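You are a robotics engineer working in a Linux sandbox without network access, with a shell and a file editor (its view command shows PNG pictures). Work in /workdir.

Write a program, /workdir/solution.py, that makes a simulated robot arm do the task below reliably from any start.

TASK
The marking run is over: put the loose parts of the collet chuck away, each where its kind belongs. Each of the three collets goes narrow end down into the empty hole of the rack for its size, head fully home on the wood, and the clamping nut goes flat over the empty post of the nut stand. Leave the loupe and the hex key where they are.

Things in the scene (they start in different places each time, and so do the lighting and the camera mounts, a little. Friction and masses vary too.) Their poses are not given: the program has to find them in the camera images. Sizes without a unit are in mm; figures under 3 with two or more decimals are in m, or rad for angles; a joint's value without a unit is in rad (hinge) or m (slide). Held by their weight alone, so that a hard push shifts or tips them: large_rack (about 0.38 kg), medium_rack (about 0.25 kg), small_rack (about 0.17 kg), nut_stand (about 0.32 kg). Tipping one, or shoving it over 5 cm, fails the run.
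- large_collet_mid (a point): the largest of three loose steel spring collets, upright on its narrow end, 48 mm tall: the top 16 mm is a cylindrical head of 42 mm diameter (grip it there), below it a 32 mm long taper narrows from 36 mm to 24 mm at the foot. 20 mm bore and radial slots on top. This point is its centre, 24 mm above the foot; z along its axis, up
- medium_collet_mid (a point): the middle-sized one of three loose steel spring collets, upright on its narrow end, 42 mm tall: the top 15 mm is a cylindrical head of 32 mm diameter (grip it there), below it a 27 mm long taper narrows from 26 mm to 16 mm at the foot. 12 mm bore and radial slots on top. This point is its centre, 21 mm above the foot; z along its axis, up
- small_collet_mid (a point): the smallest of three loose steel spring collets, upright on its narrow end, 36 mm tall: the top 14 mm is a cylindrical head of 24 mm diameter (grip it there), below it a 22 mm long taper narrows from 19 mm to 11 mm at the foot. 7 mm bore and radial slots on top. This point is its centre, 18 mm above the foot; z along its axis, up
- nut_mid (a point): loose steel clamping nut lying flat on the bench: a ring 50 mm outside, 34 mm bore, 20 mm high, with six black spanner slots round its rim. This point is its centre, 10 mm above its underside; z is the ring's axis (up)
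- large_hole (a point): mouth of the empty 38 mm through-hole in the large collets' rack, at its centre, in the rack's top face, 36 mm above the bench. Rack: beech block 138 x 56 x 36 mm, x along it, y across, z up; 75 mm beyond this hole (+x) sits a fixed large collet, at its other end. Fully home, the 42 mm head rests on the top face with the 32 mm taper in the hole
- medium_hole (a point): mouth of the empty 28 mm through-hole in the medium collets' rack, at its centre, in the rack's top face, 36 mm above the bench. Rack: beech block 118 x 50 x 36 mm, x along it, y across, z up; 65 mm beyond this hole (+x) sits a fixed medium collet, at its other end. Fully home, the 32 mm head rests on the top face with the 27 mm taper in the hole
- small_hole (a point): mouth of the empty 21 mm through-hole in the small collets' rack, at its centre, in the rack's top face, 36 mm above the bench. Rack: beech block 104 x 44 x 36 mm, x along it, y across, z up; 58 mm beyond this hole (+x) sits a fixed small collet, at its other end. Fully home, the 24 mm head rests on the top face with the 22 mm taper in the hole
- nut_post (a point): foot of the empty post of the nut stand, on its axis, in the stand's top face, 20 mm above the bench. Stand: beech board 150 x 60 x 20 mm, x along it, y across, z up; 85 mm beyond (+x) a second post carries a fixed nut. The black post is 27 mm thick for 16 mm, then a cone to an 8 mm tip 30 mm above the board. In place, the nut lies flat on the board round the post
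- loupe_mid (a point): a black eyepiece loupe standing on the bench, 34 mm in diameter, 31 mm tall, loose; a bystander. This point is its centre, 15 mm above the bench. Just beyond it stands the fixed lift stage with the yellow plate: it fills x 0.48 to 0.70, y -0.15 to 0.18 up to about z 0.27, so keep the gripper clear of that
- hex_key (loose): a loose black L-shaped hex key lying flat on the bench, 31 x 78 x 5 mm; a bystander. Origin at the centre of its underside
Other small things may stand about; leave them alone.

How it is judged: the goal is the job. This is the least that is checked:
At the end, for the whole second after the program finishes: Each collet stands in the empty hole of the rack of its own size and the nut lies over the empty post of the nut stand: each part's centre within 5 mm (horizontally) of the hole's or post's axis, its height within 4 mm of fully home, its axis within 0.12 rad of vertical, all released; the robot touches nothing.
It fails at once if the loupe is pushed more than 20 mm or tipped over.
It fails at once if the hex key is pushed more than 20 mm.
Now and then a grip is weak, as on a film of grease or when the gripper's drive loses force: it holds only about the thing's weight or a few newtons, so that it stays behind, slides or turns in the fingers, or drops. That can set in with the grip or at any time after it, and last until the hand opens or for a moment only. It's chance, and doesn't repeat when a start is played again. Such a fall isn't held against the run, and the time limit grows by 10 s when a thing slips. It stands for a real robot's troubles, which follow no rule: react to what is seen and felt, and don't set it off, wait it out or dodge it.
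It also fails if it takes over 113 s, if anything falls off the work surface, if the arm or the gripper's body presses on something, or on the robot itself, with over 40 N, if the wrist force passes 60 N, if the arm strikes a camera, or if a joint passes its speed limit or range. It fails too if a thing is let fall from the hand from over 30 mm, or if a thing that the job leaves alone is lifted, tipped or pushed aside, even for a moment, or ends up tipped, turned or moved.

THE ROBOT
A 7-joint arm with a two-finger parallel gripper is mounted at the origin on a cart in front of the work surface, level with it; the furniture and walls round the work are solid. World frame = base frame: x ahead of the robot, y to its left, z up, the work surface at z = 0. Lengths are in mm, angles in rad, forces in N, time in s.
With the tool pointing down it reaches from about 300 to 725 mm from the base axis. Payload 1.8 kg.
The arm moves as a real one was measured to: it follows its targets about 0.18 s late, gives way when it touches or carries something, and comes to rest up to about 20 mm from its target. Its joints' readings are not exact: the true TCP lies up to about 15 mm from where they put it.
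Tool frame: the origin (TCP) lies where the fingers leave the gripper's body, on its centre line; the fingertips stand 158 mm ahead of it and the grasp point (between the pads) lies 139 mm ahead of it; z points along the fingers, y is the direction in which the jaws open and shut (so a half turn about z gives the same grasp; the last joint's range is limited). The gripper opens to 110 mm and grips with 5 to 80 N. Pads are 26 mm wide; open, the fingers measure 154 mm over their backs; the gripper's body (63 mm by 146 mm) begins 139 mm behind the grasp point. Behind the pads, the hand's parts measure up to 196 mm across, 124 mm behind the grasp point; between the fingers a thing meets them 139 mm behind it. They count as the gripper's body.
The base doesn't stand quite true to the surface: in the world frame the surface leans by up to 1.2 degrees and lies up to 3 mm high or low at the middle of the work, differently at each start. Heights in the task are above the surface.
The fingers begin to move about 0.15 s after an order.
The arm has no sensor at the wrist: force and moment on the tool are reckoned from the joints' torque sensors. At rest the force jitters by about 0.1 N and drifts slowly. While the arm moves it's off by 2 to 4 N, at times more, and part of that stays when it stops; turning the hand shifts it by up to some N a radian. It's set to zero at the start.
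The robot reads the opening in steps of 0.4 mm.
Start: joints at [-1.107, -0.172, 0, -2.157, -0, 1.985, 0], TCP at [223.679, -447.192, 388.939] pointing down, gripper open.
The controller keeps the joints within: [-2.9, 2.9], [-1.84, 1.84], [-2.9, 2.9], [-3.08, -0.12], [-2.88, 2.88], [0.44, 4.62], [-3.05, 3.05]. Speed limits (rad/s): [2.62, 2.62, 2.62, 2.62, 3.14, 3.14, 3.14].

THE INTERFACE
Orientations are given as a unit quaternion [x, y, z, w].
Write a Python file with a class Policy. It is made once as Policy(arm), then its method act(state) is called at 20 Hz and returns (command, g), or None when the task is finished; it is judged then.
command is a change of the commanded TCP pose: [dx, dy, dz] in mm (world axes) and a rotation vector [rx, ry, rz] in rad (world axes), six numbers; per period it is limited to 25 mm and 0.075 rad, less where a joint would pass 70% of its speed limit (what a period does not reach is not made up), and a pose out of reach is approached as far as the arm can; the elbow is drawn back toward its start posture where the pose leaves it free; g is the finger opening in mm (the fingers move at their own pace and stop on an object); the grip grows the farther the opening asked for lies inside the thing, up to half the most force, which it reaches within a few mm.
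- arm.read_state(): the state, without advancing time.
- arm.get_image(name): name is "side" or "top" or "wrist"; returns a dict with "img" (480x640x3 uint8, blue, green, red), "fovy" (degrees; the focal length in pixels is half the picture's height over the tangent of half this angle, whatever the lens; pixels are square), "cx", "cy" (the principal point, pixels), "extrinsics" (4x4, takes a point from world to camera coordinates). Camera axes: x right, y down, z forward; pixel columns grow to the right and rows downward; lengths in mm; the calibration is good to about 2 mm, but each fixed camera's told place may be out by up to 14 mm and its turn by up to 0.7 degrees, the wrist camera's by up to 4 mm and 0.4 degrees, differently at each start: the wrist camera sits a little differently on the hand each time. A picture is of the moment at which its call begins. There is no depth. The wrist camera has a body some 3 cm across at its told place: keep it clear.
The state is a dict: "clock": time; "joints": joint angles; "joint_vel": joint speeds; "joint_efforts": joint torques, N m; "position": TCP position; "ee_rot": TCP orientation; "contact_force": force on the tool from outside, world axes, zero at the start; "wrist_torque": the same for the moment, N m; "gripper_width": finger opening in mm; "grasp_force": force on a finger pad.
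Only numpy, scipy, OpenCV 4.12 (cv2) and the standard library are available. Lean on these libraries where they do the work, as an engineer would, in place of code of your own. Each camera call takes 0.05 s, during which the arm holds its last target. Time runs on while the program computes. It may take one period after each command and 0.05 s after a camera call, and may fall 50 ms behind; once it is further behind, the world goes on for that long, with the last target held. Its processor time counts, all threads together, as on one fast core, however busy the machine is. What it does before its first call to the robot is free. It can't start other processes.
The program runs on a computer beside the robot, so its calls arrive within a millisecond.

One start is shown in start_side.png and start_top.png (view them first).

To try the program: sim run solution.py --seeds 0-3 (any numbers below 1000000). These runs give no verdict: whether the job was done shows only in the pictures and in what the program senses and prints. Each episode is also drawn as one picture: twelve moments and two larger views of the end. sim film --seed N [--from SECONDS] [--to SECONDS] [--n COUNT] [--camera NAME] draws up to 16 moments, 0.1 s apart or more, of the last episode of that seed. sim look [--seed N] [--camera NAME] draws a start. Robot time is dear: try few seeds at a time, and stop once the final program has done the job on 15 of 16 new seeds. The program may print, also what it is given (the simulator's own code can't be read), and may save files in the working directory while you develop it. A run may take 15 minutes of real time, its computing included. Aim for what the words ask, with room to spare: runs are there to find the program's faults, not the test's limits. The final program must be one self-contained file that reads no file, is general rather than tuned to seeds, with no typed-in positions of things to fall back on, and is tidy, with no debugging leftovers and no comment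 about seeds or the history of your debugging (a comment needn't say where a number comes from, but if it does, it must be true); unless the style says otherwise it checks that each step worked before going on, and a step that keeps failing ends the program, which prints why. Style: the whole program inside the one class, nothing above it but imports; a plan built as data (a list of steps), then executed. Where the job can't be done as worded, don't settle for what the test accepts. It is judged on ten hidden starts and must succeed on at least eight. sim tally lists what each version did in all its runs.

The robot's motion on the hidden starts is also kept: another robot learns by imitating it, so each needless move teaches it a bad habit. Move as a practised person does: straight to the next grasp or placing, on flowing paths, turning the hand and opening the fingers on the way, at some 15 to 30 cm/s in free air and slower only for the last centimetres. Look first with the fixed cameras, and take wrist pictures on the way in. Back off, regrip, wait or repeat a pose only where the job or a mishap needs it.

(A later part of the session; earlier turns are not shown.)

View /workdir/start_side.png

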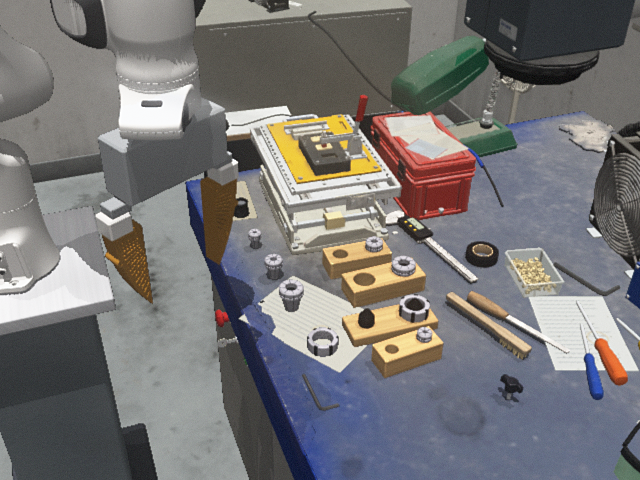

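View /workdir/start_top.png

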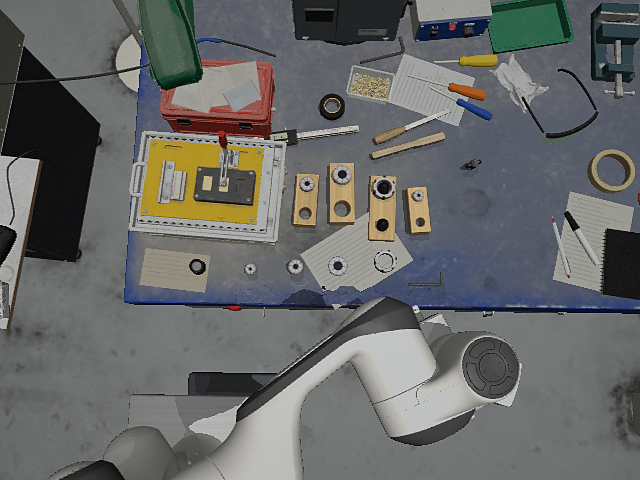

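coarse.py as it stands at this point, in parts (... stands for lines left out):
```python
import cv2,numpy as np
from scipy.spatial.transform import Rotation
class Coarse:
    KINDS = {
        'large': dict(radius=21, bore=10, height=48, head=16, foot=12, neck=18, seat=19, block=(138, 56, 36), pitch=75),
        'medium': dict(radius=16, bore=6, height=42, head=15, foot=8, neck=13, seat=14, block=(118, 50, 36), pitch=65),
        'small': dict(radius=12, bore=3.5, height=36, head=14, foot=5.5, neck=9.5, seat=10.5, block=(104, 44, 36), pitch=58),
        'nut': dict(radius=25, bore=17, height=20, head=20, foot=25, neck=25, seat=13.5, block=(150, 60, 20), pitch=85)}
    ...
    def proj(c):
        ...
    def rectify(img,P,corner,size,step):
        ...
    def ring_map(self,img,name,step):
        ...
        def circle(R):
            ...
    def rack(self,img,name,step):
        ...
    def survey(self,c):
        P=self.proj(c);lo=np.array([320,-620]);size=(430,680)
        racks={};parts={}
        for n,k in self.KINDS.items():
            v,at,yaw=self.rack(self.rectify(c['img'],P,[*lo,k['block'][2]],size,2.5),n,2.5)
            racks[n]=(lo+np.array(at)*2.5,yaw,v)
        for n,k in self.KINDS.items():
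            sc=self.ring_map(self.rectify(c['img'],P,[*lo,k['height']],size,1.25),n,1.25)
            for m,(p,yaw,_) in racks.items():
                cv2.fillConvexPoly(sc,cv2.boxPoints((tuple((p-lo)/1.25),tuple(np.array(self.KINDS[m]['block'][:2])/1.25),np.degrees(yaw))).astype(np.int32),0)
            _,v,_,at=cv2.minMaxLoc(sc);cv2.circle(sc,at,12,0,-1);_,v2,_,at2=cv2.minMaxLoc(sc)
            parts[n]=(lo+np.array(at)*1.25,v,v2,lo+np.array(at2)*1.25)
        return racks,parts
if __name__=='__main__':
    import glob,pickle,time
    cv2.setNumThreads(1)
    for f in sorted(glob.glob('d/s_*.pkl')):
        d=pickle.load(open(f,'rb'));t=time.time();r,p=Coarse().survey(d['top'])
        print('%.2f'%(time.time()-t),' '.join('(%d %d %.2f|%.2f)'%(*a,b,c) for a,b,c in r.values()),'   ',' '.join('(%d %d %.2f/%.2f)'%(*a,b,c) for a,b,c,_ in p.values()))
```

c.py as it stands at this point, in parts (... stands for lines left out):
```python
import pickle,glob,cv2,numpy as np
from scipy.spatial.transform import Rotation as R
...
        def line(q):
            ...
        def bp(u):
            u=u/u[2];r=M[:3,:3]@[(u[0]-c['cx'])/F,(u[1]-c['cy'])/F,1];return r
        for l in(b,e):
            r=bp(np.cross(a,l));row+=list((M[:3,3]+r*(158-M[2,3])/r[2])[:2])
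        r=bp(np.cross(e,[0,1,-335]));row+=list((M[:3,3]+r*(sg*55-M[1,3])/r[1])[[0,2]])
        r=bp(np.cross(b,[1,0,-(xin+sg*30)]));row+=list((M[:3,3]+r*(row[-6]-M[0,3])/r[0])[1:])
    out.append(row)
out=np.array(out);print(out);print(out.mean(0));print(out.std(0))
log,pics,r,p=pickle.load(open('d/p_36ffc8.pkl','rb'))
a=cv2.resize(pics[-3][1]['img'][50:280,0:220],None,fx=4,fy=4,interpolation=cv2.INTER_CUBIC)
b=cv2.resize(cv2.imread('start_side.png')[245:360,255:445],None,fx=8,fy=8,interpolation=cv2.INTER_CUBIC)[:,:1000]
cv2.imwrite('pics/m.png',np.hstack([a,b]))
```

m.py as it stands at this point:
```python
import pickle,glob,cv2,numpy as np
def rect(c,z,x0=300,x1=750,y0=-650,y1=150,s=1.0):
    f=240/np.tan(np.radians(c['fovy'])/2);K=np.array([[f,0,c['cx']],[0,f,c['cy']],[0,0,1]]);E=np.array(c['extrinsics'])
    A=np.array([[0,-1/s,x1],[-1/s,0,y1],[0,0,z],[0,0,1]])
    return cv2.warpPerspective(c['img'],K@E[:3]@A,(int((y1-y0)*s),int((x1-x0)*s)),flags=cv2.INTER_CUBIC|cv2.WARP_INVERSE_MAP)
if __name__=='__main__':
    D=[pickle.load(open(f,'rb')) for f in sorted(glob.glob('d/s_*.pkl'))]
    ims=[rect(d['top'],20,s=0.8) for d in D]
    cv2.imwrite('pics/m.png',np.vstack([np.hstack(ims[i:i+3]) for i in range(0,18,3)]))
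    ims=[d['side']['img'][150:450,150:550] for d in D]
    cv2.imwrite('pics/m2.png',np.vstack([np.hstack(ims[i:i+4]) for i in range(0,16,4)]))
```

```bash
cd /workdir; cat > solution.py <<'E'
from itertools import product

import cv2
import numpy as np
from scipy.optimize import linear_sum_assignment
from scipy.spatial.transform import Rotation


class Policy:
    """Puts three collets into their racks and the clamping nut over its post.

    One Kalman filter holds the poses of the parts, the racks, the cameras and the hand in the
    bench frame (z = 0 on the true surface); it is fed by fitting the things' known edges to the
    pictures. The steps of the plan are generators that yield one command per period.
    Units: mm, rad, s, N.
    """

    # Radii and heights of each part; radius of its hole or post, size and pitch of its rack.
    KINDS = {
        "large": dict(radius=21, bore=10, neck=18, foot=12, height=48, head=16,
                      seat=19, block=(138, 56, 36), pitch=75),
        "medium": dict(radius=16, bore=6, neck=13, foot=8, height=42, head=15,
                       seat=14, block=(118, 50, 36), pitch=65),
        "small": dict(radius=12, bore=3.5, neck=9.5, foot=5.5, height=36, head=14,
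                      seat=10.5, block=(104, 44, 36), pitch=58),
        "nut": dict(radius=25, bore=17, neck=25, foot=25, height=20, head=20,
                    seat=13.5, block=(150, 60, 20), pitch=85),
    }
    STAGE = np.array([[480, -150, 0], [700, 180, 270]])
    WORKSPACE = np.array([[320, -620], [740, 60]])
    FINGER = 158.0
    PAD = 13.0
    PERIOD = 0.05
    LAG = 0.22
    SPEED = 270.0
    TURN_SPEED = 0.95
    ATTEMPTS = 4

    class Mishap(Exception):
        """A step did not have the result it should."""

    class Body:
        """A rigid thing whose pose in its parent's frame is six entries of the filter state."""

        def __init__(self, index, shape):
            self.slot = slice(6 * index, 6 * index + 6)
            self.shape = shape
            self.parent = None
            self.local = None
            self.support = 0.0

        @property
        def pose(self):
            return self.parent.pose @ self.local if self.parent else self.local

    def __init__(self, arm):
        cv2.setNumThreads(1)
        self.arm = arm
        shapes = dict.fromkeys(("top", "side", "wrist", "hand", "fingers"))
        for kind in self.KINDS:
            shapes[kind] = [self.lathe(self.profile(kind))]
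            shapes[kind + " rack"] = self.rack_shape(kind)
        self.bodies = {name: self.Body(i, shape) for i, (name, shape) in enumerate(shapes.items())}
        self.hand = self.bodies["hand"]
        self.parts = {kind: self.bodies[kind] for kind in self.KINDS}
        self.racks = {kind: self.bodies[kind + " rack"] for kind in self.KINDS}
        self.covariance = np.zeros((6 * len(shapes),) * 2)

        self.state = arm.read_state()
        self.reported = self.reported_pose(self.state)
        self.commanded = self.reported.copy()
        self.locate(self.hand, self.reported.copy(), [0.1, 0.1, 8, 0.015, 0.015, 0.001])
        self.travelled = 0.0
        self.last_look = 0.0
        self.opening = self.state["gripper_width"]
        self.reference = [(self.state["clock"], self.tip(self.reported),
                           Rotation.from_quat(self.state["ee_rot"]))]
        self.trim = np.zeros(6)
        self.commands = self.execute()

    def act(self, state):
        self.sense(state)
        return next(self.commands, None)

    # ------------------------------------------------------------------ plan

    def make_plan(self):
        """The parts in the order of their distance from the hand, four steps for each."""
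        order = sorted(self.KINDS, key=lambda kind: np.linalg.norm(
            self.parts[kind].pose[:2, 3] - self.hand.pose[:2, 3]))
        steps = (self.reach, self.grip, self.insert, self.release)
        return [(step, kind) for kind in order for step in steps]

    def execute(self):
        try:
            self.survey()
            plan = self.make_plan()
            while plan:
                step, kind = plan.pop(0)
                yield from step(kind)
            print("All four parts are put away.")
        except self.Mishap as mishap:
            print(f"Giving up: {mishap}.")
        yield from self.withdraw()

    # ------------------------------------------------------------------ steps

    def survey(self):
        """Find everything with the fixed cameras, and calibrate the wrist camera on the fingers."""
        views = {name: self.picture(name) for name in ("top", "side", "wrist")}
        for name in ("top", "side"):
            self.locate(self.bodies[name], views[name]["told"], [8, 8, 8, 0.007, 0.007, 0.007])
        for kind, rack in self.racks.items():
            self.locate(rack, self.find_rack(kind, views["top"]), [20, 20, 0, 0, 0, 0.05])
        self.track(views["top"], spread=3)
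        self.track(views["top"])
        self.register(views["side"])
        self.find_parts([views["top"], views["side"]])
        self.track(views["top"])

        fingers = self.bodies["fingers"]
        fingers.shape = self.finger_shape(self.state["gripper_width"])
        self.locate(fingers, np.eye(4), np.zeros(6), self.hand)
        self.locate(self.bodies["wrist"], np.linalg.inv(self.reported) @ views["wrist"]["told"],
                    [2.5, 2.5, 2.5, 0.004, 0.004, 0.004], self.hand)
        self.register(views["wrist"], [fingers], reach=14)
        self.registered = False

    def reach(self, kind):
        """Bring the open fingers round the part's head."""
        size, part = self.KINDS[kind], self.parts[kind]
        depth = min(size["head"] - 3, 15)
        opening = 2 * size["radius"] + 16

        def goal():
            return self.apply(part.pose, [0, 0, size["height"] - depth])

        attitude = self.choose_attitude(goal(), opening, part)
        yield from self.move(goal, attitude, entry=depth + 5, opening=opening)
        if part.support < 0.45:
            raise self.Mishap(f"the {kind} part is not where it was seen")

    def grip(self, kind):
        size, part = self.KINDS[kind], self.parts[kind]
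        self.opening = 2 * size["radius"] - 10
        yield from self.hold(1.0, lambda: self.state["grasp_force"] > 20)
        held = np.linalg.inv(self.hand.pose) @ part.pose
        held[1, 3] -= self.apply(held, [0, 0, size["height"]])[1]
        self.locate(part, held, [1.5, 1, 1, 0, 0, 0], self.hand)
        self.check_grip(kind)

    def insert(self, kind):
        """Carry the part to its seat and lower it until it is home."""
        size, part = self.KINDS[kind], self.parts[kind]
        crown = np.array([0, 0, size["height"]])
        attitude = self.choose_attitude(self.home(kind) + crown - [0, 0, size["head"] - 3],
                                        2 * size["radius"] + 12, part)

        def goal():
            held = self.apply(part.local, crown) - [0, 0, self.FINGER]
            return self.home(kind) + crown - attitude.apply(held) - [0, 0, 1]

        entry = 30 if kind == "nut" else size["height"] - size["head"]
        for command in self.move(goal, attitude, entry=entry + 6, load=kind):
            self.check_grip(kind)
            yield command
        if part.pose[2, 3] - self.home(kind)[2] > 4:
            raise self.Mishap(f"the {kind} part does not go home")

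    def release(self, kind):
        size, part = self.KINDS[kind], self.parts[kind]
        self.opening = 2 * size["radius"] + 12
        yield from self.hold(1.0, lambda: self.state["gripper_width"] > self.opening - 5)
        self.locate(part, self.transform(self.home(kind)), [2, 2, 2, 0, 0, 0])
        self.look()
        error = part.pose[:3, 3] - self.home(kind)
        if part.support < 0.45 or np.abs(error).max() > 4:
            raise self.Mishap(f"the {kind} part is not seen in its seat")

    def withdraw(self):
        start, tip, attitude = self.state["clock"], *self.reference[-1][1:]
        while (elapsed := self.state["clock"] - start + self.PERIOD) < 0.6 + self.LAG:
            yield self.command(tip + [0, 0, 70 * self.ease(elapsed / 0.6)], attitude)

    def check_grip(self, kind):
        if abs(self.state["gripper_width"] - 2 * self.KINDS[kind]["radius"]) > 3:
            raise self.Mishap(f"the {kind} part is not in the fingers")

    def home(self, kind):
        """Where the centre of the part's underside belongs."""
        size = self.KINDS[kind]
        level = size["block"][2] + size["head"] - size["height"]
        return self.apply(self.racks[kind].pose, [-size["pitch"] / 2, 0, level])

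    # ------------------------------------------------------------------ motion

    def move(self, goal, attitude, entry, opening=None, load=None):
        """Take the fingertips up, over and down to goal() in one arc, looking on the way.

        The last `entry` mm are only entered once the hand is lined up. Ends on arrival or contact.
        """
        start, origin, facing = self.state["clock"], *self.reference[-1][1:]
        turn = (attitude * facing.inv()).as_rotvec()
        here = self.tip(self.hand.pose)
        distance = np.linalg.norm((goal() - here)[:2])
        safe = self.safe_height(here, goal(), load)
        cruise = max(safe + 14, goal()[2] + entry + 14)
        delay = 0.052 * np.sqrt(max(safe - here[2], 0))
        duration = max(1.5 * distance / self.SPEED, 0.07 * np.sqrt(distance),
                       1.5 * np.linalg.norm(turn) / self.TURN_SPEED, 0.2)
        target = goal() - self.arm_error()
        height, climb, clock = origin[2], 0.0, start - self.PERIOD
        unloaded = None
        while True:
            step, clock = self.state["clock"] - clock, self.state["clock"]
            progress = (clock + self.PERIOD - start - delay) / duration
            gap = goal() - self.tip(self.hand.pose)
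            aside, force = np.linalg.norm(gap[:2]), self.state["contact_force"][2]
            overtime = (progress - 1) * duration
            if unloaded is None:
                if overtime > 0.1 and aside < 2 + 0.5 * overtime and -gap[2] < entry + 25:
                    unloaded = force
            elif gap[2] > -1 or force - unloaded > 6:
                return
            if overtime > 5 or force > 25:
                raise self.Mishap("the hand does not reach its goal")
            if opening and progress > 0.25:
                self.opening = opening

            share = self.ease(progress)
            target += 0.6 * (goal() - self.arm_error() - target)
            level = target[2]
            if unloaded is None:
                level = np.interp((1 - share) * distance, [2, 15],
                                  [target[2] + entry, cruise - self.arm_error()[2]])
            fastest = np.interp(height - target[2] - entry, [10, 70], [55, 200])
            wanted = np.clip(8 * (level - height), -fastest, 200)
            climb += np.clip(wanted - climb, -1200 * step, 1200 * step)
            height += climb * min(step, 2 * self.PERIOD)
            tip = np.append((origin + share * (target - origin))[:2], height)
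            yield self.command(tip, Rotation.from_rotvec(share * turn) * facing)
            if progress > (0.1 if self.registered else 0.5) and self.state["clock"] - self.last_look > 0.27:
                self.look()

    def hold(self, timeout, done):
        """Keep the hand still while the fingers work."""
        end = self.state["clock"] + timeout
        while not done() and self.state["clock"] < end:
            yield np.zeros(6), self.opening

    def command(self, tip, attitude):
        """The command that follows a fingertip reference, with integral action against friction."""
        clock = self.state["clock"]
        step = min(clock - self.reference[-1][0], 2 * self.PERIOD)
        self.reference = self.reference[-12:] + [(clock, tip, attitude)]
        actual = Rotation.from_quat(self.state["ee_rot"])
        times, tips, attitudes = zip(*self.reference)
        errors = np.hstack([np.array(tips) - self.tip(self.reported),
                            (Rotation.concatenate(attitudes) * actual.inv()).as_rotvec()])
        error = np.array([np.interp(clock - self.LAG, times, column) for column in errors.T])
        pending = np.abs(errors[-1] - error)
        pending[:2] = np.linalg.norm(pending[:2])
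        calm = 1 / (1 + (pending / [15, 15, 5, 0.05, 0.05, 0.05]) ** 2)
        band = np.array([2.5, 2.5, 2.5, 0.012, 0.012, 0.012])
        self.trim += step * calm * [4.5, 4.5, 3, 2, 2, 1] * np.clip(error, -band, band)
        self.trim = np.clip(self.trim, -8 * band, 8 * band)

        position = tip + self.trim[:3] - attitude.apply([0, 0, self.FINGER])
        rotation = Rotation.from_rotvec(self.trim[3:]) * attitude
        shift = position - self.commanded[:3, 3]
        turn = (rotation * Rotation.from_matrix(self.commanded[:3, :3]).inv()).as_rotvec()
        change = np.append(shift / max(1, np.linalg.norm(shift) / 24),
                           turn / max(1, np.linalg.norm(turn) / 0.072))
        self.commanded = self.nudge(self.commanded, change)
        return change, self.opening

    def arm_error(self):
        """How far the fingertips are from where the joint readings put them."""
        return self.tip(self.hand.pose) - self.tip(self.reported)

    def safe_height(self, start, end, load):
        """Fingertip height at which the hand and its load just pass over what is on the way."""
        points = self.obstacles(self.parts.get(load))
        way = (end - start)[:2]
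        along = np.clip((points[:, :2] - start[:2]) @ way / (way @ way + 1e-6), 0, 1)
        near = np.linalg.norm(points[:, :2] - start[:2] - along[:, None] * way, axis=1) < 45
        hanging = start[2] - self.surface(self.parts[load])[:, 2].min() if load else 0
        return points[near, 2].max(initial=0) + hanging

    def choose_attitude(self, tip, opening, part):
        """The downward attitude that needs least turning and keeps clear of things and the stage."""
        points = self.obstacles(part) - tip
        points = points[(np.linalg.norm(points[:, :2], axis=1) < 90) & (points[:, 2] > -2)]
        half = max(73, opening / 2 + 43)
        hull = np.array([*product((-32, 0, 32), np.linspace(-half, half, 9), (-143, -200)),
                         *product((52, 84), (-16, 19), (-205,))])
        current = self.reference[-1][2]

        def cost(attitude):
            x, y, z = np.abs(attitude.inv().apply(points)).T
            back = opening / 2 + np.minimum(6 + 0.5 * z, 22)
            room = np.maximum(x - self.PAD, y - back).min(initial=50)
            corners = attitude.apply(hull) + tip
            stage = np.maximum(self.STAGE[0] - corners, corners - self.STAGE[1]).max(axis=1).min()
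            return (attitude * current.inv()).magnitude() + 0.15 * (max(8 - room, 0) + max(12 - stage, 0))

        yaws = np.arctan2(tip[1], tip[0]) + np.arange(-2.8, 0.8, 0.07)
        return min((Rotation.from_euler("xz", [np.pi, yaw]) for yaw in yaws), key=cost)

    def obstacles(self, ignore):
        return np.vstack([self.surface(body) for body in self.things() if body is not ignore])

    def surface(self, body):
        return self.apply(body.pose, np.vstack([piece["edges"][:, 0] for piece in body.shape]))

    # ------------------------------------------------------------------ filter

    def things(self):
        return [body for body in (*self.racks.values(), *self.parts.values()) if body.local is not None]

    def locate(self, body, pose, sigma, parent=None):
        """Start a body's estimate afresh."""
        body.local, body.parent = pose, parent
        self.covariance[body.slot] = self.covariance[:, body.slot] = 0
        self.loosen(body, sigma)

    def loosen(self, body, sigma):
        self.covariance[body.slot, body.slot] += np.diag(np.square(sigma))

    def sense(self, state):
        """Move the hand's estimate by as much as the joints report."""
        reported = self.reported_pose(state)
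        self.travelled += np.linalg.norm(reported[:3, 3] - self.reported[:3, 3])
        self.hand.local = self.hand.local @ np.linalg.inv(self.reported) @ reported
        self.state, self.reported = state, reported

    def look(self):
        """Update the filter from a wrist picture."""
        self.sense(self.arm.read_state())
        self.last_look = self.state["clock"]
        view = self.picture("wrist")
        self.loosen(self.hand, (10 + self.travelled) * np.repeat([0.02, 5e-5], 3))
        self.travelled = 0.0
        for body in self.things():
            self.loosen(body, [0.3, 0.1, 0.3, 0, 0, 0] if body.parent else [0.2, 0.2, 0, 0, 0, 0.002])
        if self.registered:
            self.track(view)
        else:
            self.register(view)
            self.registered = True
        self.sense(self.arm.read_state())
        return view

    def register(self, view, bodies=None, reach=48):
        """Lock on to a picture that may be many pixels off, by a search over shift, zoom and roll."""
        edges = self.outline(view, bodies or self.things())
        if len(edges["pixel"]) < 20:
            raise self.Mishap("a camera does not see the work")
        every = 1 + len(edges["pixel"]) // 160
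        shifts = np.array(list(product(np.arange(-reach, reach + 1, 2), repeat=2)))
        centre = edges["pixel"].mean(axis=0)
        maps = self.edge_maps(view, 1.5)
        best, pixels = -1, None
        for zoom, roll in product((0.96, 0.98, 1, 1.02, 1.04), (-0.02, 0, 0.02)):
            warped = centre + (edges["pixel"] - centre) @ np.array([[zoom, roll], [-roll, zoom]])
            votes = self.vote(maps, warped[::every], edges["normal"][::every], shifts)
            if votes.max() > best:
                best, pixels = votes.max(), warped + shifts[votes.argmax()]
        self.fit(view, edges, pixels, 3)
        self.track(view, bodies)

    def track(self, view, bodies=None, spread=2.5):
        edges = self.outline(view, bodies or self.things())
        if len(edges["pixel"]):
            self.fit(view, edges, edges["pixel"], spread)

    def fit(self, view, edges, pixels, spread):
        """Robust filter update that pulls the model edges on to the picture's edges near `pixels`."""
        offsets, strength = self.scan(view, pixels, edges["normal"])
        expected = np.sum((pixels - edges["pixel"]) * edges["normal"], axis=1)
        offsets = offsets + expected[:, None]
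        jacobian = self.jacobian(view, edges)
        rows = np.arange(len(pixels))
        for sigma in np.geomspace(spread, 0.7, 6):
            belief = strength * np.exp(-0.5 * ((offsets - expected[:, None]) / sigma) ** 2)
            match = rows, belief.argmax(axis=1)
            weighted = jacobian.T * belief[match]
            posterior = np.linalg.solve(
                np.eye(len(weighted)) + self.covariance @ (weighted @ jacobian), self.covariance)
            change = posterior @ (weighted @ offsets[match])
            expected = jacobian @ change
        self.covariance = (posterior + posterior.T) / 2
        found = ((np.abs(offsets - expected[:, None]) < 1) & (strength > 0)).any(axis=1)
        for body in self.bodies.values():
            if body.local is not None:
                body.local = self.nudge(body.local, change[body.slot])
                own = edges["slot"] == body.slot.start
                body.support = found[own].sum() / max(own.sum(), 15)

    def jacobian(self, view, edges):
        """Pixels that each edge point moves along its normal per unit of the filter state."""
        camera, points, normal = view["camera"], edges["point"], edges["normal"]
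        seen = self.apply(np.linalg.inv(camera.pose), points)
        pull = np.column_stack([normal, -np.sum(normal * seen[:, :2], axis=1) / seen[:, 2]])
        pull = pull * view["matrix"][0, 0] / seen[:, 2:] @ camera.pose[:3, :3].T
        jacobian = np.zeros((len(points), len(self.covariance)))
        movers = [(body, edges["slot"] == body.slot.start, 1) for body in self.bodies.values()]
        for body, rows, sign in movers + [(camera, np.ones(len(points), bool), -1)]:
            while body and rows.any():
                axes = body.parent.pose[:3, :3] if body.parent else np.eye(3)
                moment = np.cross(points[rows] - body.pose[:3, 3], pull[rows])
                jacobian[rows, body.slot] += sign * np.hstack([pull[rows] @ axes, moment @ axes])
                body = body.parent
        return jacobian

    # ------------------------------------------------------------------ vision

    def picture(self, name):
        shot = self.arm.get_image(name)
        focal = shot["img"].shape[0] / 2 / np.tan(np.radians(shot["fovy"]) / 2)
        return dict(camera=self.bodies[name], told=np.linalg.inv(shot["extrinsics"]),
                    image=cv2.GaussianBlur(shot["img"].astype(np.float32), (3, 3), 0.5),
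                    matrix=np.array([[focal, 0, shot["cx"]], [0, focal, shot["cy"]], [0, 0, 1]]))

    def project(self, view, points):
        rays = self.apply(np.linalg.inv(view["camera"].pose), points) @ view["matrix"].T
        return rays[..., :2] / rays[..., 2:]

    def outline(self, view, bodies):
        """The bodies' visible edge points, with their pixels and their normals in the picture."""
        eye = view["camera"].pose[:3, 3]
        points, tangents, slots = [], [], []
        for body in bodies:
            pose = body.pose
            local_eye = self.apply(np.linalg.inv(pose), eye)
            for piece in body.shape:
                point, tangent, *faces = piece["edges"].transpose(1, 0, 2)
                first, second = (np.sum(face * (local_eye - point), axis=1) > 0 for face in faces)
                shown = (first != second) | (first & piece["crease"])
                points.append(self.apply(pose, point[shown]))
                tangents.append(tangent[shown] @ pose[:3, :3].T)
                slots.append(np.full(shown.sum(), body.slot.start))
        points, tangents, slots = map(np.concatenate, (points, tangents, slots))
        pixels = self.project(view, points)
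        normals = (self.project(view, points + tangents) - pixels)[:, ::-1] * [1, -1]
        normals /= np.linalg.norm(normals, axis=1, keepdims=True) + 1e-9
        free = self.free_pixels(view)
        column, row = np.clip(np.rint(pixels), 0, np.array(free.shape[::-1]) - 1).astype(int).T
        keep = free[row, column] > 0
        keep[keep] = ~self.hidden(points[keep], eye, bodies)
        return dict(point=points[keep], pixel=pixels[keep], normal=normals[keep], slot=slots[keep])

    def hidden(self, points, eye, bodies):
        rays = (eye - points) / np.linalg.norm(eye - points, axis=1, keepdims=True)
        samples = points[:, None] + rays[:, None] * (np.linspace(1.4, 10, 18) ** 2)[:, None]
        hidden = np.zeros(len(points), bool)
        for body in bodies:
            inverse = np.linalg.inv(body.pose)
            for piece in body.shape:
                centre, radius = piece["ball"]
                lever = self.apply(body.pose, centre) - points
                near = np.sum(lever ** 2, axis=1) - np.sum(lever * rays, axis=1) ** 2 < radius ** 2
                hidden[near] |= piece["contains"](self.apply(inverse, samples[near])).any(axis=1)
        return hidden

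    def free_pixels(self, view):
        """Mask of the picture less its border and, for the wrist camera, the gripper."""
        if "free" not in view:
            free = view["free"] = np.pad(np.ones(np.array(view["image"].shape[:2]) - 16, np.uint8), 8)
            if view["camera"].parent and self.last_look:
                jaw = self.state["gripper_width"] / 2 - 1
                finger = np.array([(x, jaw + y, z) for x in (-15, 15)
                                   for y, z in ((0, 159), (3, 159), (16, 137), (45, 40), (0, 40))])
                base = np.array(list(product((-40, 17), (-110, 110), (0, 42))))
                for corners in (finger, finger * [1, -1, 1], base):
                    pixels = self.project(view, self.apply(self.hand.pose, corners))
                    cv2.fillConvexPoly(free, cv2.convexHull(np.rint(pixels).astype(np.int32)), 0)
        return view["free"]

    @staticmethod
    def scan(view, pixels, normals):
        """Sub-pixel offsets and strengths of the picture's edges along each normal."""
        steps = np.arange(-8.5, 9)
        line = pixels[:, None] + steps[:, None] * normals[:, None]
        along = (normals[:, ::-1] * [1, -1])[:, None]
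        left, middle, right = (cv2.remap(view["image"], (line + side * along).astype(np.float32), None,
                                         cv2.INTER_LINEAR, borderMode=cv2.BORDER_REPLICATE)
                               for side in (-1, 0, 1))
        slope = np.linalg.norm(np.diff(left + middle + right, axis=1), axis=2) / 3
        skew = np.linalg.norm((right - left)[:, 1:-2] + (right - left)[:, 2:-1], axis=2) / 4
        before, peak, after = slope[:, :-2], slope[:, 1:-1], slope[:, 2:]
        is_edge = (peak > before) & (peak >= after) & (peak > 6) & (peak > 1.5 * skew)
        fraction = is_edge * (after - before) / (2 * np.maximum(2 * peak - before - after, 1e-3))
        return steps[1:-2] + 0.5 + fraction, is_edge * peak / (peak + 12)

    @staticmethod
    def edge_maps(view, blur):
        """For each of eight directions, how much each pixel looks like an edge across it."""
        if ("maps", blur) not in view:
            image = np.sqrt(view["image"])
            dx, dy = cv2.Scharr(image, -1, 1, 0, scale=1 / 32), cv2.Scharr(image, -1, 0, 1, scale=1 / 32)
            xx, yy, xy = (cv2.transform(term, np.ones((1, 3))) for term in (dx * dx, dy * dy, dx * dy))
            view["maps", blur] = cv2.GaussianBlur(
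                np.dstack([xx - yy, 2 * xy]) / (xx + yy + 0.3)[..., None], (0, 0), blur)
        return view["maps", blur]

    @staticmethod
    def vote(maps, pixels, normals, shifts):
        """Agreement, from -1 to 1, of an outline with the picture's edges for each shift."""
        places = shifts.astype(np.float32)[:, None] + pixels.astype(np.float32)
        x, y = normals.T
        doubled = np.column_stack([x * x - y * y, 2 * x * y]).astype(np.float32)
        return np.einsum("spc,pc->s", cv2.remap(maps, places, None, cv2.INTER_LINEAR), doubled) / len(pixels)

    def find_rack(self, kind, view):
        """Match the rack's top face to the beech-coloured areas of the picture."""
        size, cell = self.KINDS[kind], 2.5
        length, width, height = size["block"]
        low, high = self.WORKSPACE
        x, y = np.meshgrid(*map(np.arange, low, high, (cell, cell)))
        pixels = self.project(view, np.dstack([x, y, np.full_like(x, height)]))
        blue, _, red = cv2.split(cv2.remap(view["image"], pixels.astype(np.float32), None, cv2.INTER_LINEAR))
        warmth = (red - blue) / (red + 1)
        wood = np.clip((warmth - 0.2) / 0.1, 0, 1) * (warmth < 0.62) * np.clip(red / 170, 0, 1)
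        span = np.arange(-36, 37) * cell
        x, y = np.meshgrid(span, span)
        matches = []
        for yaw in np.linspace(-0.42, 0.42, 13):
            u, v = x * np.cos(yaw) + y * np.sin(yaw), y * np.cos(yaw) - x * np.sin(yaw)
            outside = np.maximum(abs(u) - length / 2, abs(v) - width / 2)
            face = ((outside < 0) & (np.hypot(u + size["pitch"] / 2, v) > size["seat"])
                    & (np.hypot(u - size["pitch"] / 2, v) > size["radius"]))
            rest = (outside < 7) & ~face
            _, score, _, at = cv2.minMaxLoc(cv2.filter2D(wood, -1, face / face.sum() - rest / rest.sum()))
            matches.append((score, at, yaw))
        score, at, yaw = max(matches)
        if score < 0.35:
            raise self.Mishap(f"the {kind} rack is not to be seen")
        return self.transform([*(low + cell * np.array(at)), 0], Rotation.from_euler("z", yaw))

    def match_part(self, kind, views, pose, reach, cell):
        """Best score and position of the part's outline within `reach` of a pose, horizontally."""
        ghost = self.Body(0, self.parts[kind].shape)
        ghost.local = pose
        span = np.arange(-reach, reach + cell / 2, cell)
        places = pose[:3, 3] + np.stack(np.meshgrid(span, span, [0]), axis=-1).reshape(-1, 3)
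        scores = np.ones(len(places))
        for view in views:
            edges = self.outline(view, [ghost])
            if len(edges["pixel"]) < 15:
                return 0.0, pose[:3, 3]
            shifts = self.project(view, places) - self.project(view, pose[:3, 3])
            scores *= np.maximum(self.vote(self.edge_maps(view, 0.6), edges["pixel"], edges["normal"], shifts), 0.1)
        return scores.max() ** (1 / len(views)), places[scores.argmax()]

    def find_parts(self, views):
        """Search the bench in front of the racks for the upright parts, one to a place."""
        (near, right), (_, left) = self.WORKSPACE
        far = np.mean([self.home(kind)[0] for kind in self.KINDS])
        tiles = list(product(np.arange(near + 40, far, 80), np.arange(right + 40, left, 80)))
        options = [sorted((self.match_part(kind, views, self.transform([*tile, 0]), 40, 2) for tile in tiles),
                          key=lambda match: -match[0])[:5] for kind in self.KINDS]
        self.options = options
        apart = [choice for choice in product(*options) if pdist([place for _, place in choice]).min() > 25]
        best = max(apart, key=lambda choice: sum(score for score, _ in choice))
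        for kind, (score, place) in zip(self.KINDS, best):
            if score < 0.2:
                raise self.Mishap(f"the {kind} part is not to be seen")
            self.locate(self.parts[kind], self.transform(place), [20, 20, 0, 0, 0, 0])

    # ------------------------------------------------------------------ shapes

    def profile(self, kind):
        """The part's half section as (radius, height) corners, anticlockwise."""
        size = self.KINDS[kind]
        radius, bore, top = size["radius"], size["bore"], size["height"]
        if kind == "nut":
            return [(bore, 1), (bore, 0), (radius, 0), (radius, top - 1), (radius - 1, top), (bore, top), (bore, 1)]
        shoulder = top - size["head"]
        return [(0, 0), (size["foot"], 0), (size["neck"], shoulder), (radius, shoulder),
                (radius, top - 2), (radius - 2, top), (bore, top), (bore, shoulder), (0, shoulder)]

    def rack_shape(self, kind):
        size = self.KINDS[kind]
        top, seat, offset = size["block"][2], size["seat"], size["pitch"] / 2
        fixed = self.lathe(self.profile(kind), (offset, 0, top + size["head"] - size["height"]))
        if kind == "nut":
            post = [(0, 0), (seat, 0), (seat, 16), (4, 30), (0, 30)]
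            return [self.block(size["block"], -offset, 0), fixed,
                    self.lathe(post, (-offset, 0, top)), self.lathe(post, (offset, 0, top))]
        hole = [(seat + 1, top), (seat, top), (seat, 0), (seat + 1, 0)]
        return [self.block(size["block"], -offset, seat), fixed, self.lathe(hole, (-offset, 0, 0))]

    @staticmethod
    def piece(edges, contains, crease=False):
        """A solid: edge samples (point, tangent, the normals of both faces) and an inside test."""
        edges = np.array(edges, float)
        centre = edges[:, 0].mean(axis=0)
        ball = centre, np.linalg.norm(edges[:, 0] - centre, axis=1).max()
        return dict(edges=edges, contains=contains, crease=np.array(crease), ball=ball)

    def lathe(self, profile, centre=(0, 0, 0)):
        """A solid of revolution; the mouth of its bore counts as an edge from every side."""
        corners = np.array([(r, 0, z) for r, z in profile], float)
        sides = np.diff(corners, axis=0)
        lengths = np.linalg.norm(sides, axis=1)
        sides /= lengths[:, None]
        faces = np.cross([0, 1, 0], sides)
        edges, crease = [], []

        def revolve(edge, count, is_crease=False):
            turns = Rotation.from_euler("z", np.arange(count)[:, None] * 2 * np.pi / count).as_matrix()
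            edges.extend(np.array(edge) @ turns.transpose(0, 2, 1) + np.vstack([centre, np.zeros((3, 3))]))
            crease.extend([is_crease] * count)

        for corner, before, after in zip(corners[1:], faces, faces[1:]):
            if np.cross(before, after)[1] < 0:
                revolve([corner, (0, 1, 0), before, after], int(8 + 1.8 * corner[0]),
                        before[2] > 0.9 and after[0] < -0.9)
        facets = Rotation.from_euler("z", [[-np.pi / 24], [np.pi / 24]])
        for corner, side, length, face in zip(corners, sides, lengths, faces):
            if face[0] > 0.1:
                for distance in np.arange(2, length - 1, 3.5):
                    revolve([corner + distance * side, side, *facets.apply(face)], 24)

        section = np.zeros((256, 128), np.uint8)
        cv2.fillPoly(section, [np.rint(4 * np.array(profile) + [0, 4]).astype(np.int32)], 1)
        section = cv2.erode(section, np.ones((3, 3))) > 0

        def contains(points):
            x, y, z = np.moveaxis(points - centre, -1, 0)
            return section[np.clip(4 * z + 4.5, 0, 255).astype(int),
                           np.minimum(4 * np.hypot(x, y) + 0.5, 127).astype(int)]

        return self.piece(edges, contains, crease)

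    def block(self, extent, hole_x, hole_radius):
        half, axes = np.array(extent) / 2 - 0.2, np.eye(3)
        centre = np.array([0, 0, extent[2] / 2])
        edges = []
        for axis, first, second in product(range(3), (-1, 1), (-1, 1)):
            faces = first * axes[axis - 1], second * axes[axis - 2]
            for distance in np.linspace(3 - half[axis], half[axis] - 3, int(half[axis] / 2.5)):
                edges.append([centre + half * sum(faces) + distance * axes[axis], axes[axis], *faces])

        def contains(points):
            return ((np.abs(points - centre) < half).all(axis=-1)
                    & (np.hypot(points[..., 0] - hole_x, points[..., 1]) > hole_radius + 0.2))

        return self.piece(edges, contains)

    def finger_shape(self, opening):
        """The edges of both fingers that the wrist camera sees against the background."""
        jaw = opening / 2 + 0.3
        rim = np.array([(-self.PAD, jaw, 110), (-self.PAD, jaw, self.FINGER),
                        (self.PAD, jaw, self.FINGER), (self.PAD, jaw + 12.5, 137)])
        edges = [[start + share * (end - start), (end - start) / 30, (0, 0, 1), (0, 0, -1)]
                 for corners in (rim, rim * [1, -1, 1]) for start, end in zip(corners, corners[1:])
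                 for share in np.linspace(0.1, 0.9, 20)]
        return [self.piece(edges, lambda points: np.zeros(points.shape[:-1], bool))]

    # ------------------------------------------------------------------ geometry

    @staticmethod
    def transform(position, rotation=Rotation.identity()):
        pose = np.eye(4)
        pose[:3, :3], pose[:3, 3] = rotation.as_matrix(), position
        return pose

    @staticmethod
    def apply(pose, points):
        return np.asarray(points) @ pose[:3, :3].T + pose[:3, 3]

    @staticmethod
    def ease(progress):
        progress = np.clip(progress, 0, 1)
        return progress * progress * (3 - 2 * progress)

    def nudge(self, pose, change):
        return self.transform(pose[:3, 3] + change[:3],
                              Rotation.from_rotvec(change[3:]) * Rotation.from_matrix(pose[:3, :3]))

    def reported_pose(self, state):
        return self.transform(state["position"], Rotation.from_quat(state["ee_rot"]))

    def tip(self, pose):
        return self.apply(pose, [0, 0, self.FINGER])
E
sed -i 's/from scipy.optimize import linear_sum_assignment/from scipy.spatial.distance import pdist/' solution.py
cat > off.py <<'E'
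import pickle,glob,cv2,numpy as np,time,sys
from solution import Policy
from scipy.spatial.transform import Rotation as R
np.set_printoptions(precision=2,suppress=True,linewidth=170)
class Arm:
    def __init__(s,d):s.d=d
    def read_state(s):return s.d['st']
    def get_image(s,n):return s.d[n]
def draw(p,v,bodies=None,z=2):
    im=cv2.resize(v['image'].astype(np.uint8),None,fx=z,fy=z,interpolation=cv2.INTER_CUBIC)
    for u in p.outline(v,bodies or p.things())['pixel']: cv2.circle(im,tuple(np.rint((u+.5)*z-.5).astype(int).tolist()),1,(0,255,0),-1)
    c=cv2.findContours(cv2.resize(v['free'],None,fx=z,fy=z),1,2)[0];cv2.drawContours(im,c,-1,(0,0,255))
    return im
if __name__=='__main__':
  for f in sorted(glob.glob('d/s_*.pkl')):
    d=pickle.load(open(f,'rb'));p=Policy(Arm(d));t=time.process_time();p.survey()
    print('%.2f'%(time.process_time()-t),' '.join('(%d %d %.2f/%.2f)'%(*p.parts[k].pose[:2,3],o[0][0],max(s for s,q in o if np.linalg.norm(q-p.parts[k].pose[:3,3])>12)) for k,o in zip(p.KINDS,p.options)),np.array([r.support for r in p.racks.values()]),p.bodies['wrist'].local[:3,3],'%.2f'%p.bodies['fingers'].support)
  d=pickle.load(open('d/s_36ffc8.pkl','rb'));p=Policy(Arm(d));p.survey();ims=[draw(p,p.picture(n)) for n in('top','side')]
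  log,pics,_,_=pickle.load(open('d/p_36ffc8.pkl','rb'))
  for i,(st,im) in enumerate(pics[1:]):
    d['st'],d['wrist']=st,im;t=time.process_time();v=p.look()
    print('%.3f'%(time.process_time()-t),p.arm_error(),R.from_matrix(p.hand.pose[:3,:3]@p.reported[:3,:3].T).as_rotvec()*1000,np.array([b.support for b in p.things()]),p.parts['large'].pose[:2,3],p.bodies['wrist'].local[:3,3])
    if i in(0,13,14,15):ims.append(draw(p,v))
    if i in (2,14,15):
        q=Policy(Arm(d));q.survey();print('   mount at',st['gripper_width'],q.bodies['wrist'].local[:3,3])
  ims=[i[50:750,150:1100] for i in ims]
  cv2.imwrite('pics/m.png',np.vstack([np.hstack(ims[i:i+2]) for i in(0,2,4)]))
E
python3 off.py
```

View /workdir/pics/m.png

```text
2.36 (444 -389 0.56/0.34) (427 -98 0.53/0.42) (509 -455 0.46/0.42) (440 -176 0.59/0.26) [0. 0. 0. 0.] [ 69.93   5.28 -63.97] 0.98
2.47 (441 -298 0.53/0.30) (436 -203 0.51/0.39) (554 -310 0.51/0.40) (422 -111 0.63/0.25) [0. 0. 0. 0.] [ 70.29   3.49 -62.39] 0.97
2.52 (444 -210 0.55/0.32) (442 -389 0.47/0.39) (558 -299 0.51/0.36) (427 -102 0.64/0.27) [0. 0. 0. 0.] [ 67.49   2.67 -67.3 ] 0.97
2.45 (428 -294 0.56/0.31) (443 -412 0.50/0.42) (512 -390 0.52/0.40) (447 -218 0.56/0.29) [0. 0. 0. 0.] [ 65.6    1.83 -65.7 ] 0.97
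2.37 (459 -288 0.55/0.31) (434 -109 0.56/0.37) (540 -382 0.51/0.40) (451 -200 0.61/0.20) [0. 0. 0. 0.] [ 70.36   1.45 -63.49] 1.00
2.45 (462 -198 0.53/0.29) (434 -293 0.41/0.36) (511 -470 0.50/0.40) (445 -389 0.45/0.22) [0. 0. 0. 0.] [ 68.37   0.68 -62.84] 0.97
2.43 (437 -188 0.62/0.31) (428 -92 0.52/0.38) (514 -466 0.48/0.40) (435 -387 0.51/0.28) [0. 0. 0. 0.] [ 68.03   6.29 -61.88] 0.97
2.46 (439 -208 0.55/0.31) (434 -103 0.57/0.40) (555 -211 0.48/0.37) (447 -401 0.49/0.24) [0. 0. 0. 0.] [ 69.17   3.91 -63.58] 0.98
2.43 (451 -376 0.52/0.34) (466 -176 0.57/0.45) (526 -378 0.45/0.35) (441 -85 0.62/0.26) [0. 0. 0. 0.] [ 68.2    1.27 -63.26] 0.97
2.42 (425 -383 0.55/0.29) (423 -306 0.48/0.37) (428 -204 0.44/0.44) (410 -115 0.59/0.24) [0. 0. 0. 0.] [ 66.27   3.33 -61.56] 0.97
2.38 (433 -195 0.59/0.32) (447 -392 0.48/0.38) (431 -283 0.35/0.35) (436 -100 0.60/0.27) [0. 0. 0. 0.] [ 68.6    1.68 -61.48] 0.98
2.51 (441 -374 0.53/0.32) (435 -273 0.47/0.40) (444 -177 0.50/0.50) (419 -98 0.67/0.27) [0. 0. 0. 0.] [ 67.17   2.96 -61.63] 0.98
2.47 (444 -373 0.53/0.28) (424 -96 0.51/0.39) (511 -455 0.44/0.40) (421 -274 0.49/0.25) [0. 0. 0. 0.] [ 70.03   1.7  -63.91] 0.99
2.38 (436 -218 0.54/0.29) (430 -293 0.48/0.39) (502 -476 0.49/0.42) (436 -404 0.43/0.25) [0. 0. 0. 0.] [ 68.61   3.68 -63.35] 0.98
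2.41 (426 -109 0.64/0.28) (429 -205 0.53/0.35) (538 -222 0.50/0.46) (433 -288 0.44/0.26) [0. 0. 0. 0.] [ 68.22   2.3  -62.67] 1.00
2.23 (444 -293 0.51/0.30) (441 -384 0.47/0.34) (456 -194 0.47/0.46) (435 -112 0.61/0.24) [0. 0. 0. 0.] [ 71.07   2.13 -65.07] 1.00
2.68 (429 -86 0.52/0.31) (437 -392 0.49/0.39) (517 -463 0.48/0.44) (437 -285 0.44/0.23) [0. 0. 0. 0.] [ 70.35   5.16 -66.44] 0.99
2.06 (417 -92 0.59/0.32) (427 -190 0.51/0.34) (506 -466 0.52/0.36) (428 -387 0.41/0.24) [0. 0. 0. 0.] [ 71.15   1.6  -65.65] 1.00
0.344 [ 5.3   7.91 -4.65] [11.13  3.95  4.97] [0.92 0.89 0.96 0.89 0.86 0.   0.94 0.81] [ 455.27 -292.01] [ 70.44   1.5  -63.47]
0.111 [ 4.71  7.29 -4.81] [8.54 5.37 2.84] [0.9  0.83 0.97 0.87 0.85 0.   0.07 0.81] [ 455.17 -292.04] [ 70.44   1.51 -63.47]
0.096 [ 4.3   6.69 -4.87] [6.52 8.17 1.17] [0.9  0.9  1.   0.81 0.86 0.   0.   0.74] [ 455.1  -292.03] [ 70.44   1.5  -63.47]
   mount at 69.93 [ 70.5    1.57 -65.23]
0.080 [ 4.28  6.67 -4.81] [5.47 9.48 1.04] [0.92 0.88 1.   0.83 0.89 0.   0.   0.77] [ 455.06 -292.04] [ 70.44   1.5  -63.47]
0.093 [ 4.25  6.68 -4.76] [ 4.84 10.28  0.92] [0.92 0.9  1.   0.82 0.86 0.   0.   0.69] [ 455.05 -292.01] [ 70.44   1.5  -63.47]
0.080 [ 4.26  6.67 -4.7 ] [ 4.41 10.72  0.83] [0.93 0.89 1.   0.82 0.86 0.   0.   0.76] [ 455.06 -292.  ] [ 70.44   1.5  -63.47]
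0.080 [ 4.28  6.66 -4.71] [ 3.98 11.07  0.82] [0.93 0.8  1.   0.82 0.86 0.   0.   0.75] [ 455.05 -292.  ] [ 70.44   1.5  -63.47]
0.080 [ 4.26  6.67 -4.72] [ 3.53 11.27  0.68] [0.93 0.88 1.   0.84 0.85 0.   0.   0.8 ] [ 455.07 -292.  ] [ 70.44   1.5  -63.47]
0.077 [ 4.26  6.68 -4.76] [ 3.32 11.54  0.63] [0.92 0.92 1.   0.83 0.87 0.   0.   0.8 ] [ 455.07 -292.02] [ 70.44   1.5  -63.47]
0.081 [ 4.3   6.68 -4.73] [ 3.08 11.73  0.5 ] [0.95 0.89 1.   0.83 0.86 0.   0.   0.74] [ 455.08 -292.01] [ 70.44   1.5  -63.47]
0.081 [ 4.31  6.67 -4.68] [ 2.81 11.98  0.57] [0.91 0.83 1.   0.83 0.86 0.   0.   0.79] [ 455.05 -292.01] [ 70.44   1.5  -63.47]
0.082 [ 4.31  6.68 -4.65] [ 2.57 12.23  0.56] [0.91 0.87 1.   0.85 0.87 0.   0.   0.8 ] [ 455.02 -292.02] [ 70.44   1.5  -63.47]
0.083 [ 4.31  6.68 -4.65] [ 2.42 12.38  0.52] [0.91 0.87 1.   0.84 0.86 0.   0.   0.8 ] [ 455.04 -292.02] [ 70.44   1.51 -63.47]
0.051 [ 2.99  6.42 -5.19] [ 5.01 15.49 -0.7 ] [0.87 0.73 0.   0.86 0.89 0.53 0.   0.82] [ 454.96 -292.1 ] [ 70.44   1.5  -63.47]
0.095 [ 4.3   7.52 -5.71] [6.41 3.03 1.97] [0.92 0.93 0.92 0.89 0.87 0.   0.4  0.67] [ 454.83 -292.18] [ 70.46   1.51 -63.47]
   mount at 44.982 [ 70.96   1.46 -67.12]
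0.050 [ 5.28  7.01 -4.95] [6.91 0.46 0.43] [0.9  0.   0.86 0.88 0.   0.   0.   0.  ] [ 454.86 -292.21] [ 70.46   1.5  -63.47]
   mount at 44.982 [ 70.73   1.56 -66.39]
```

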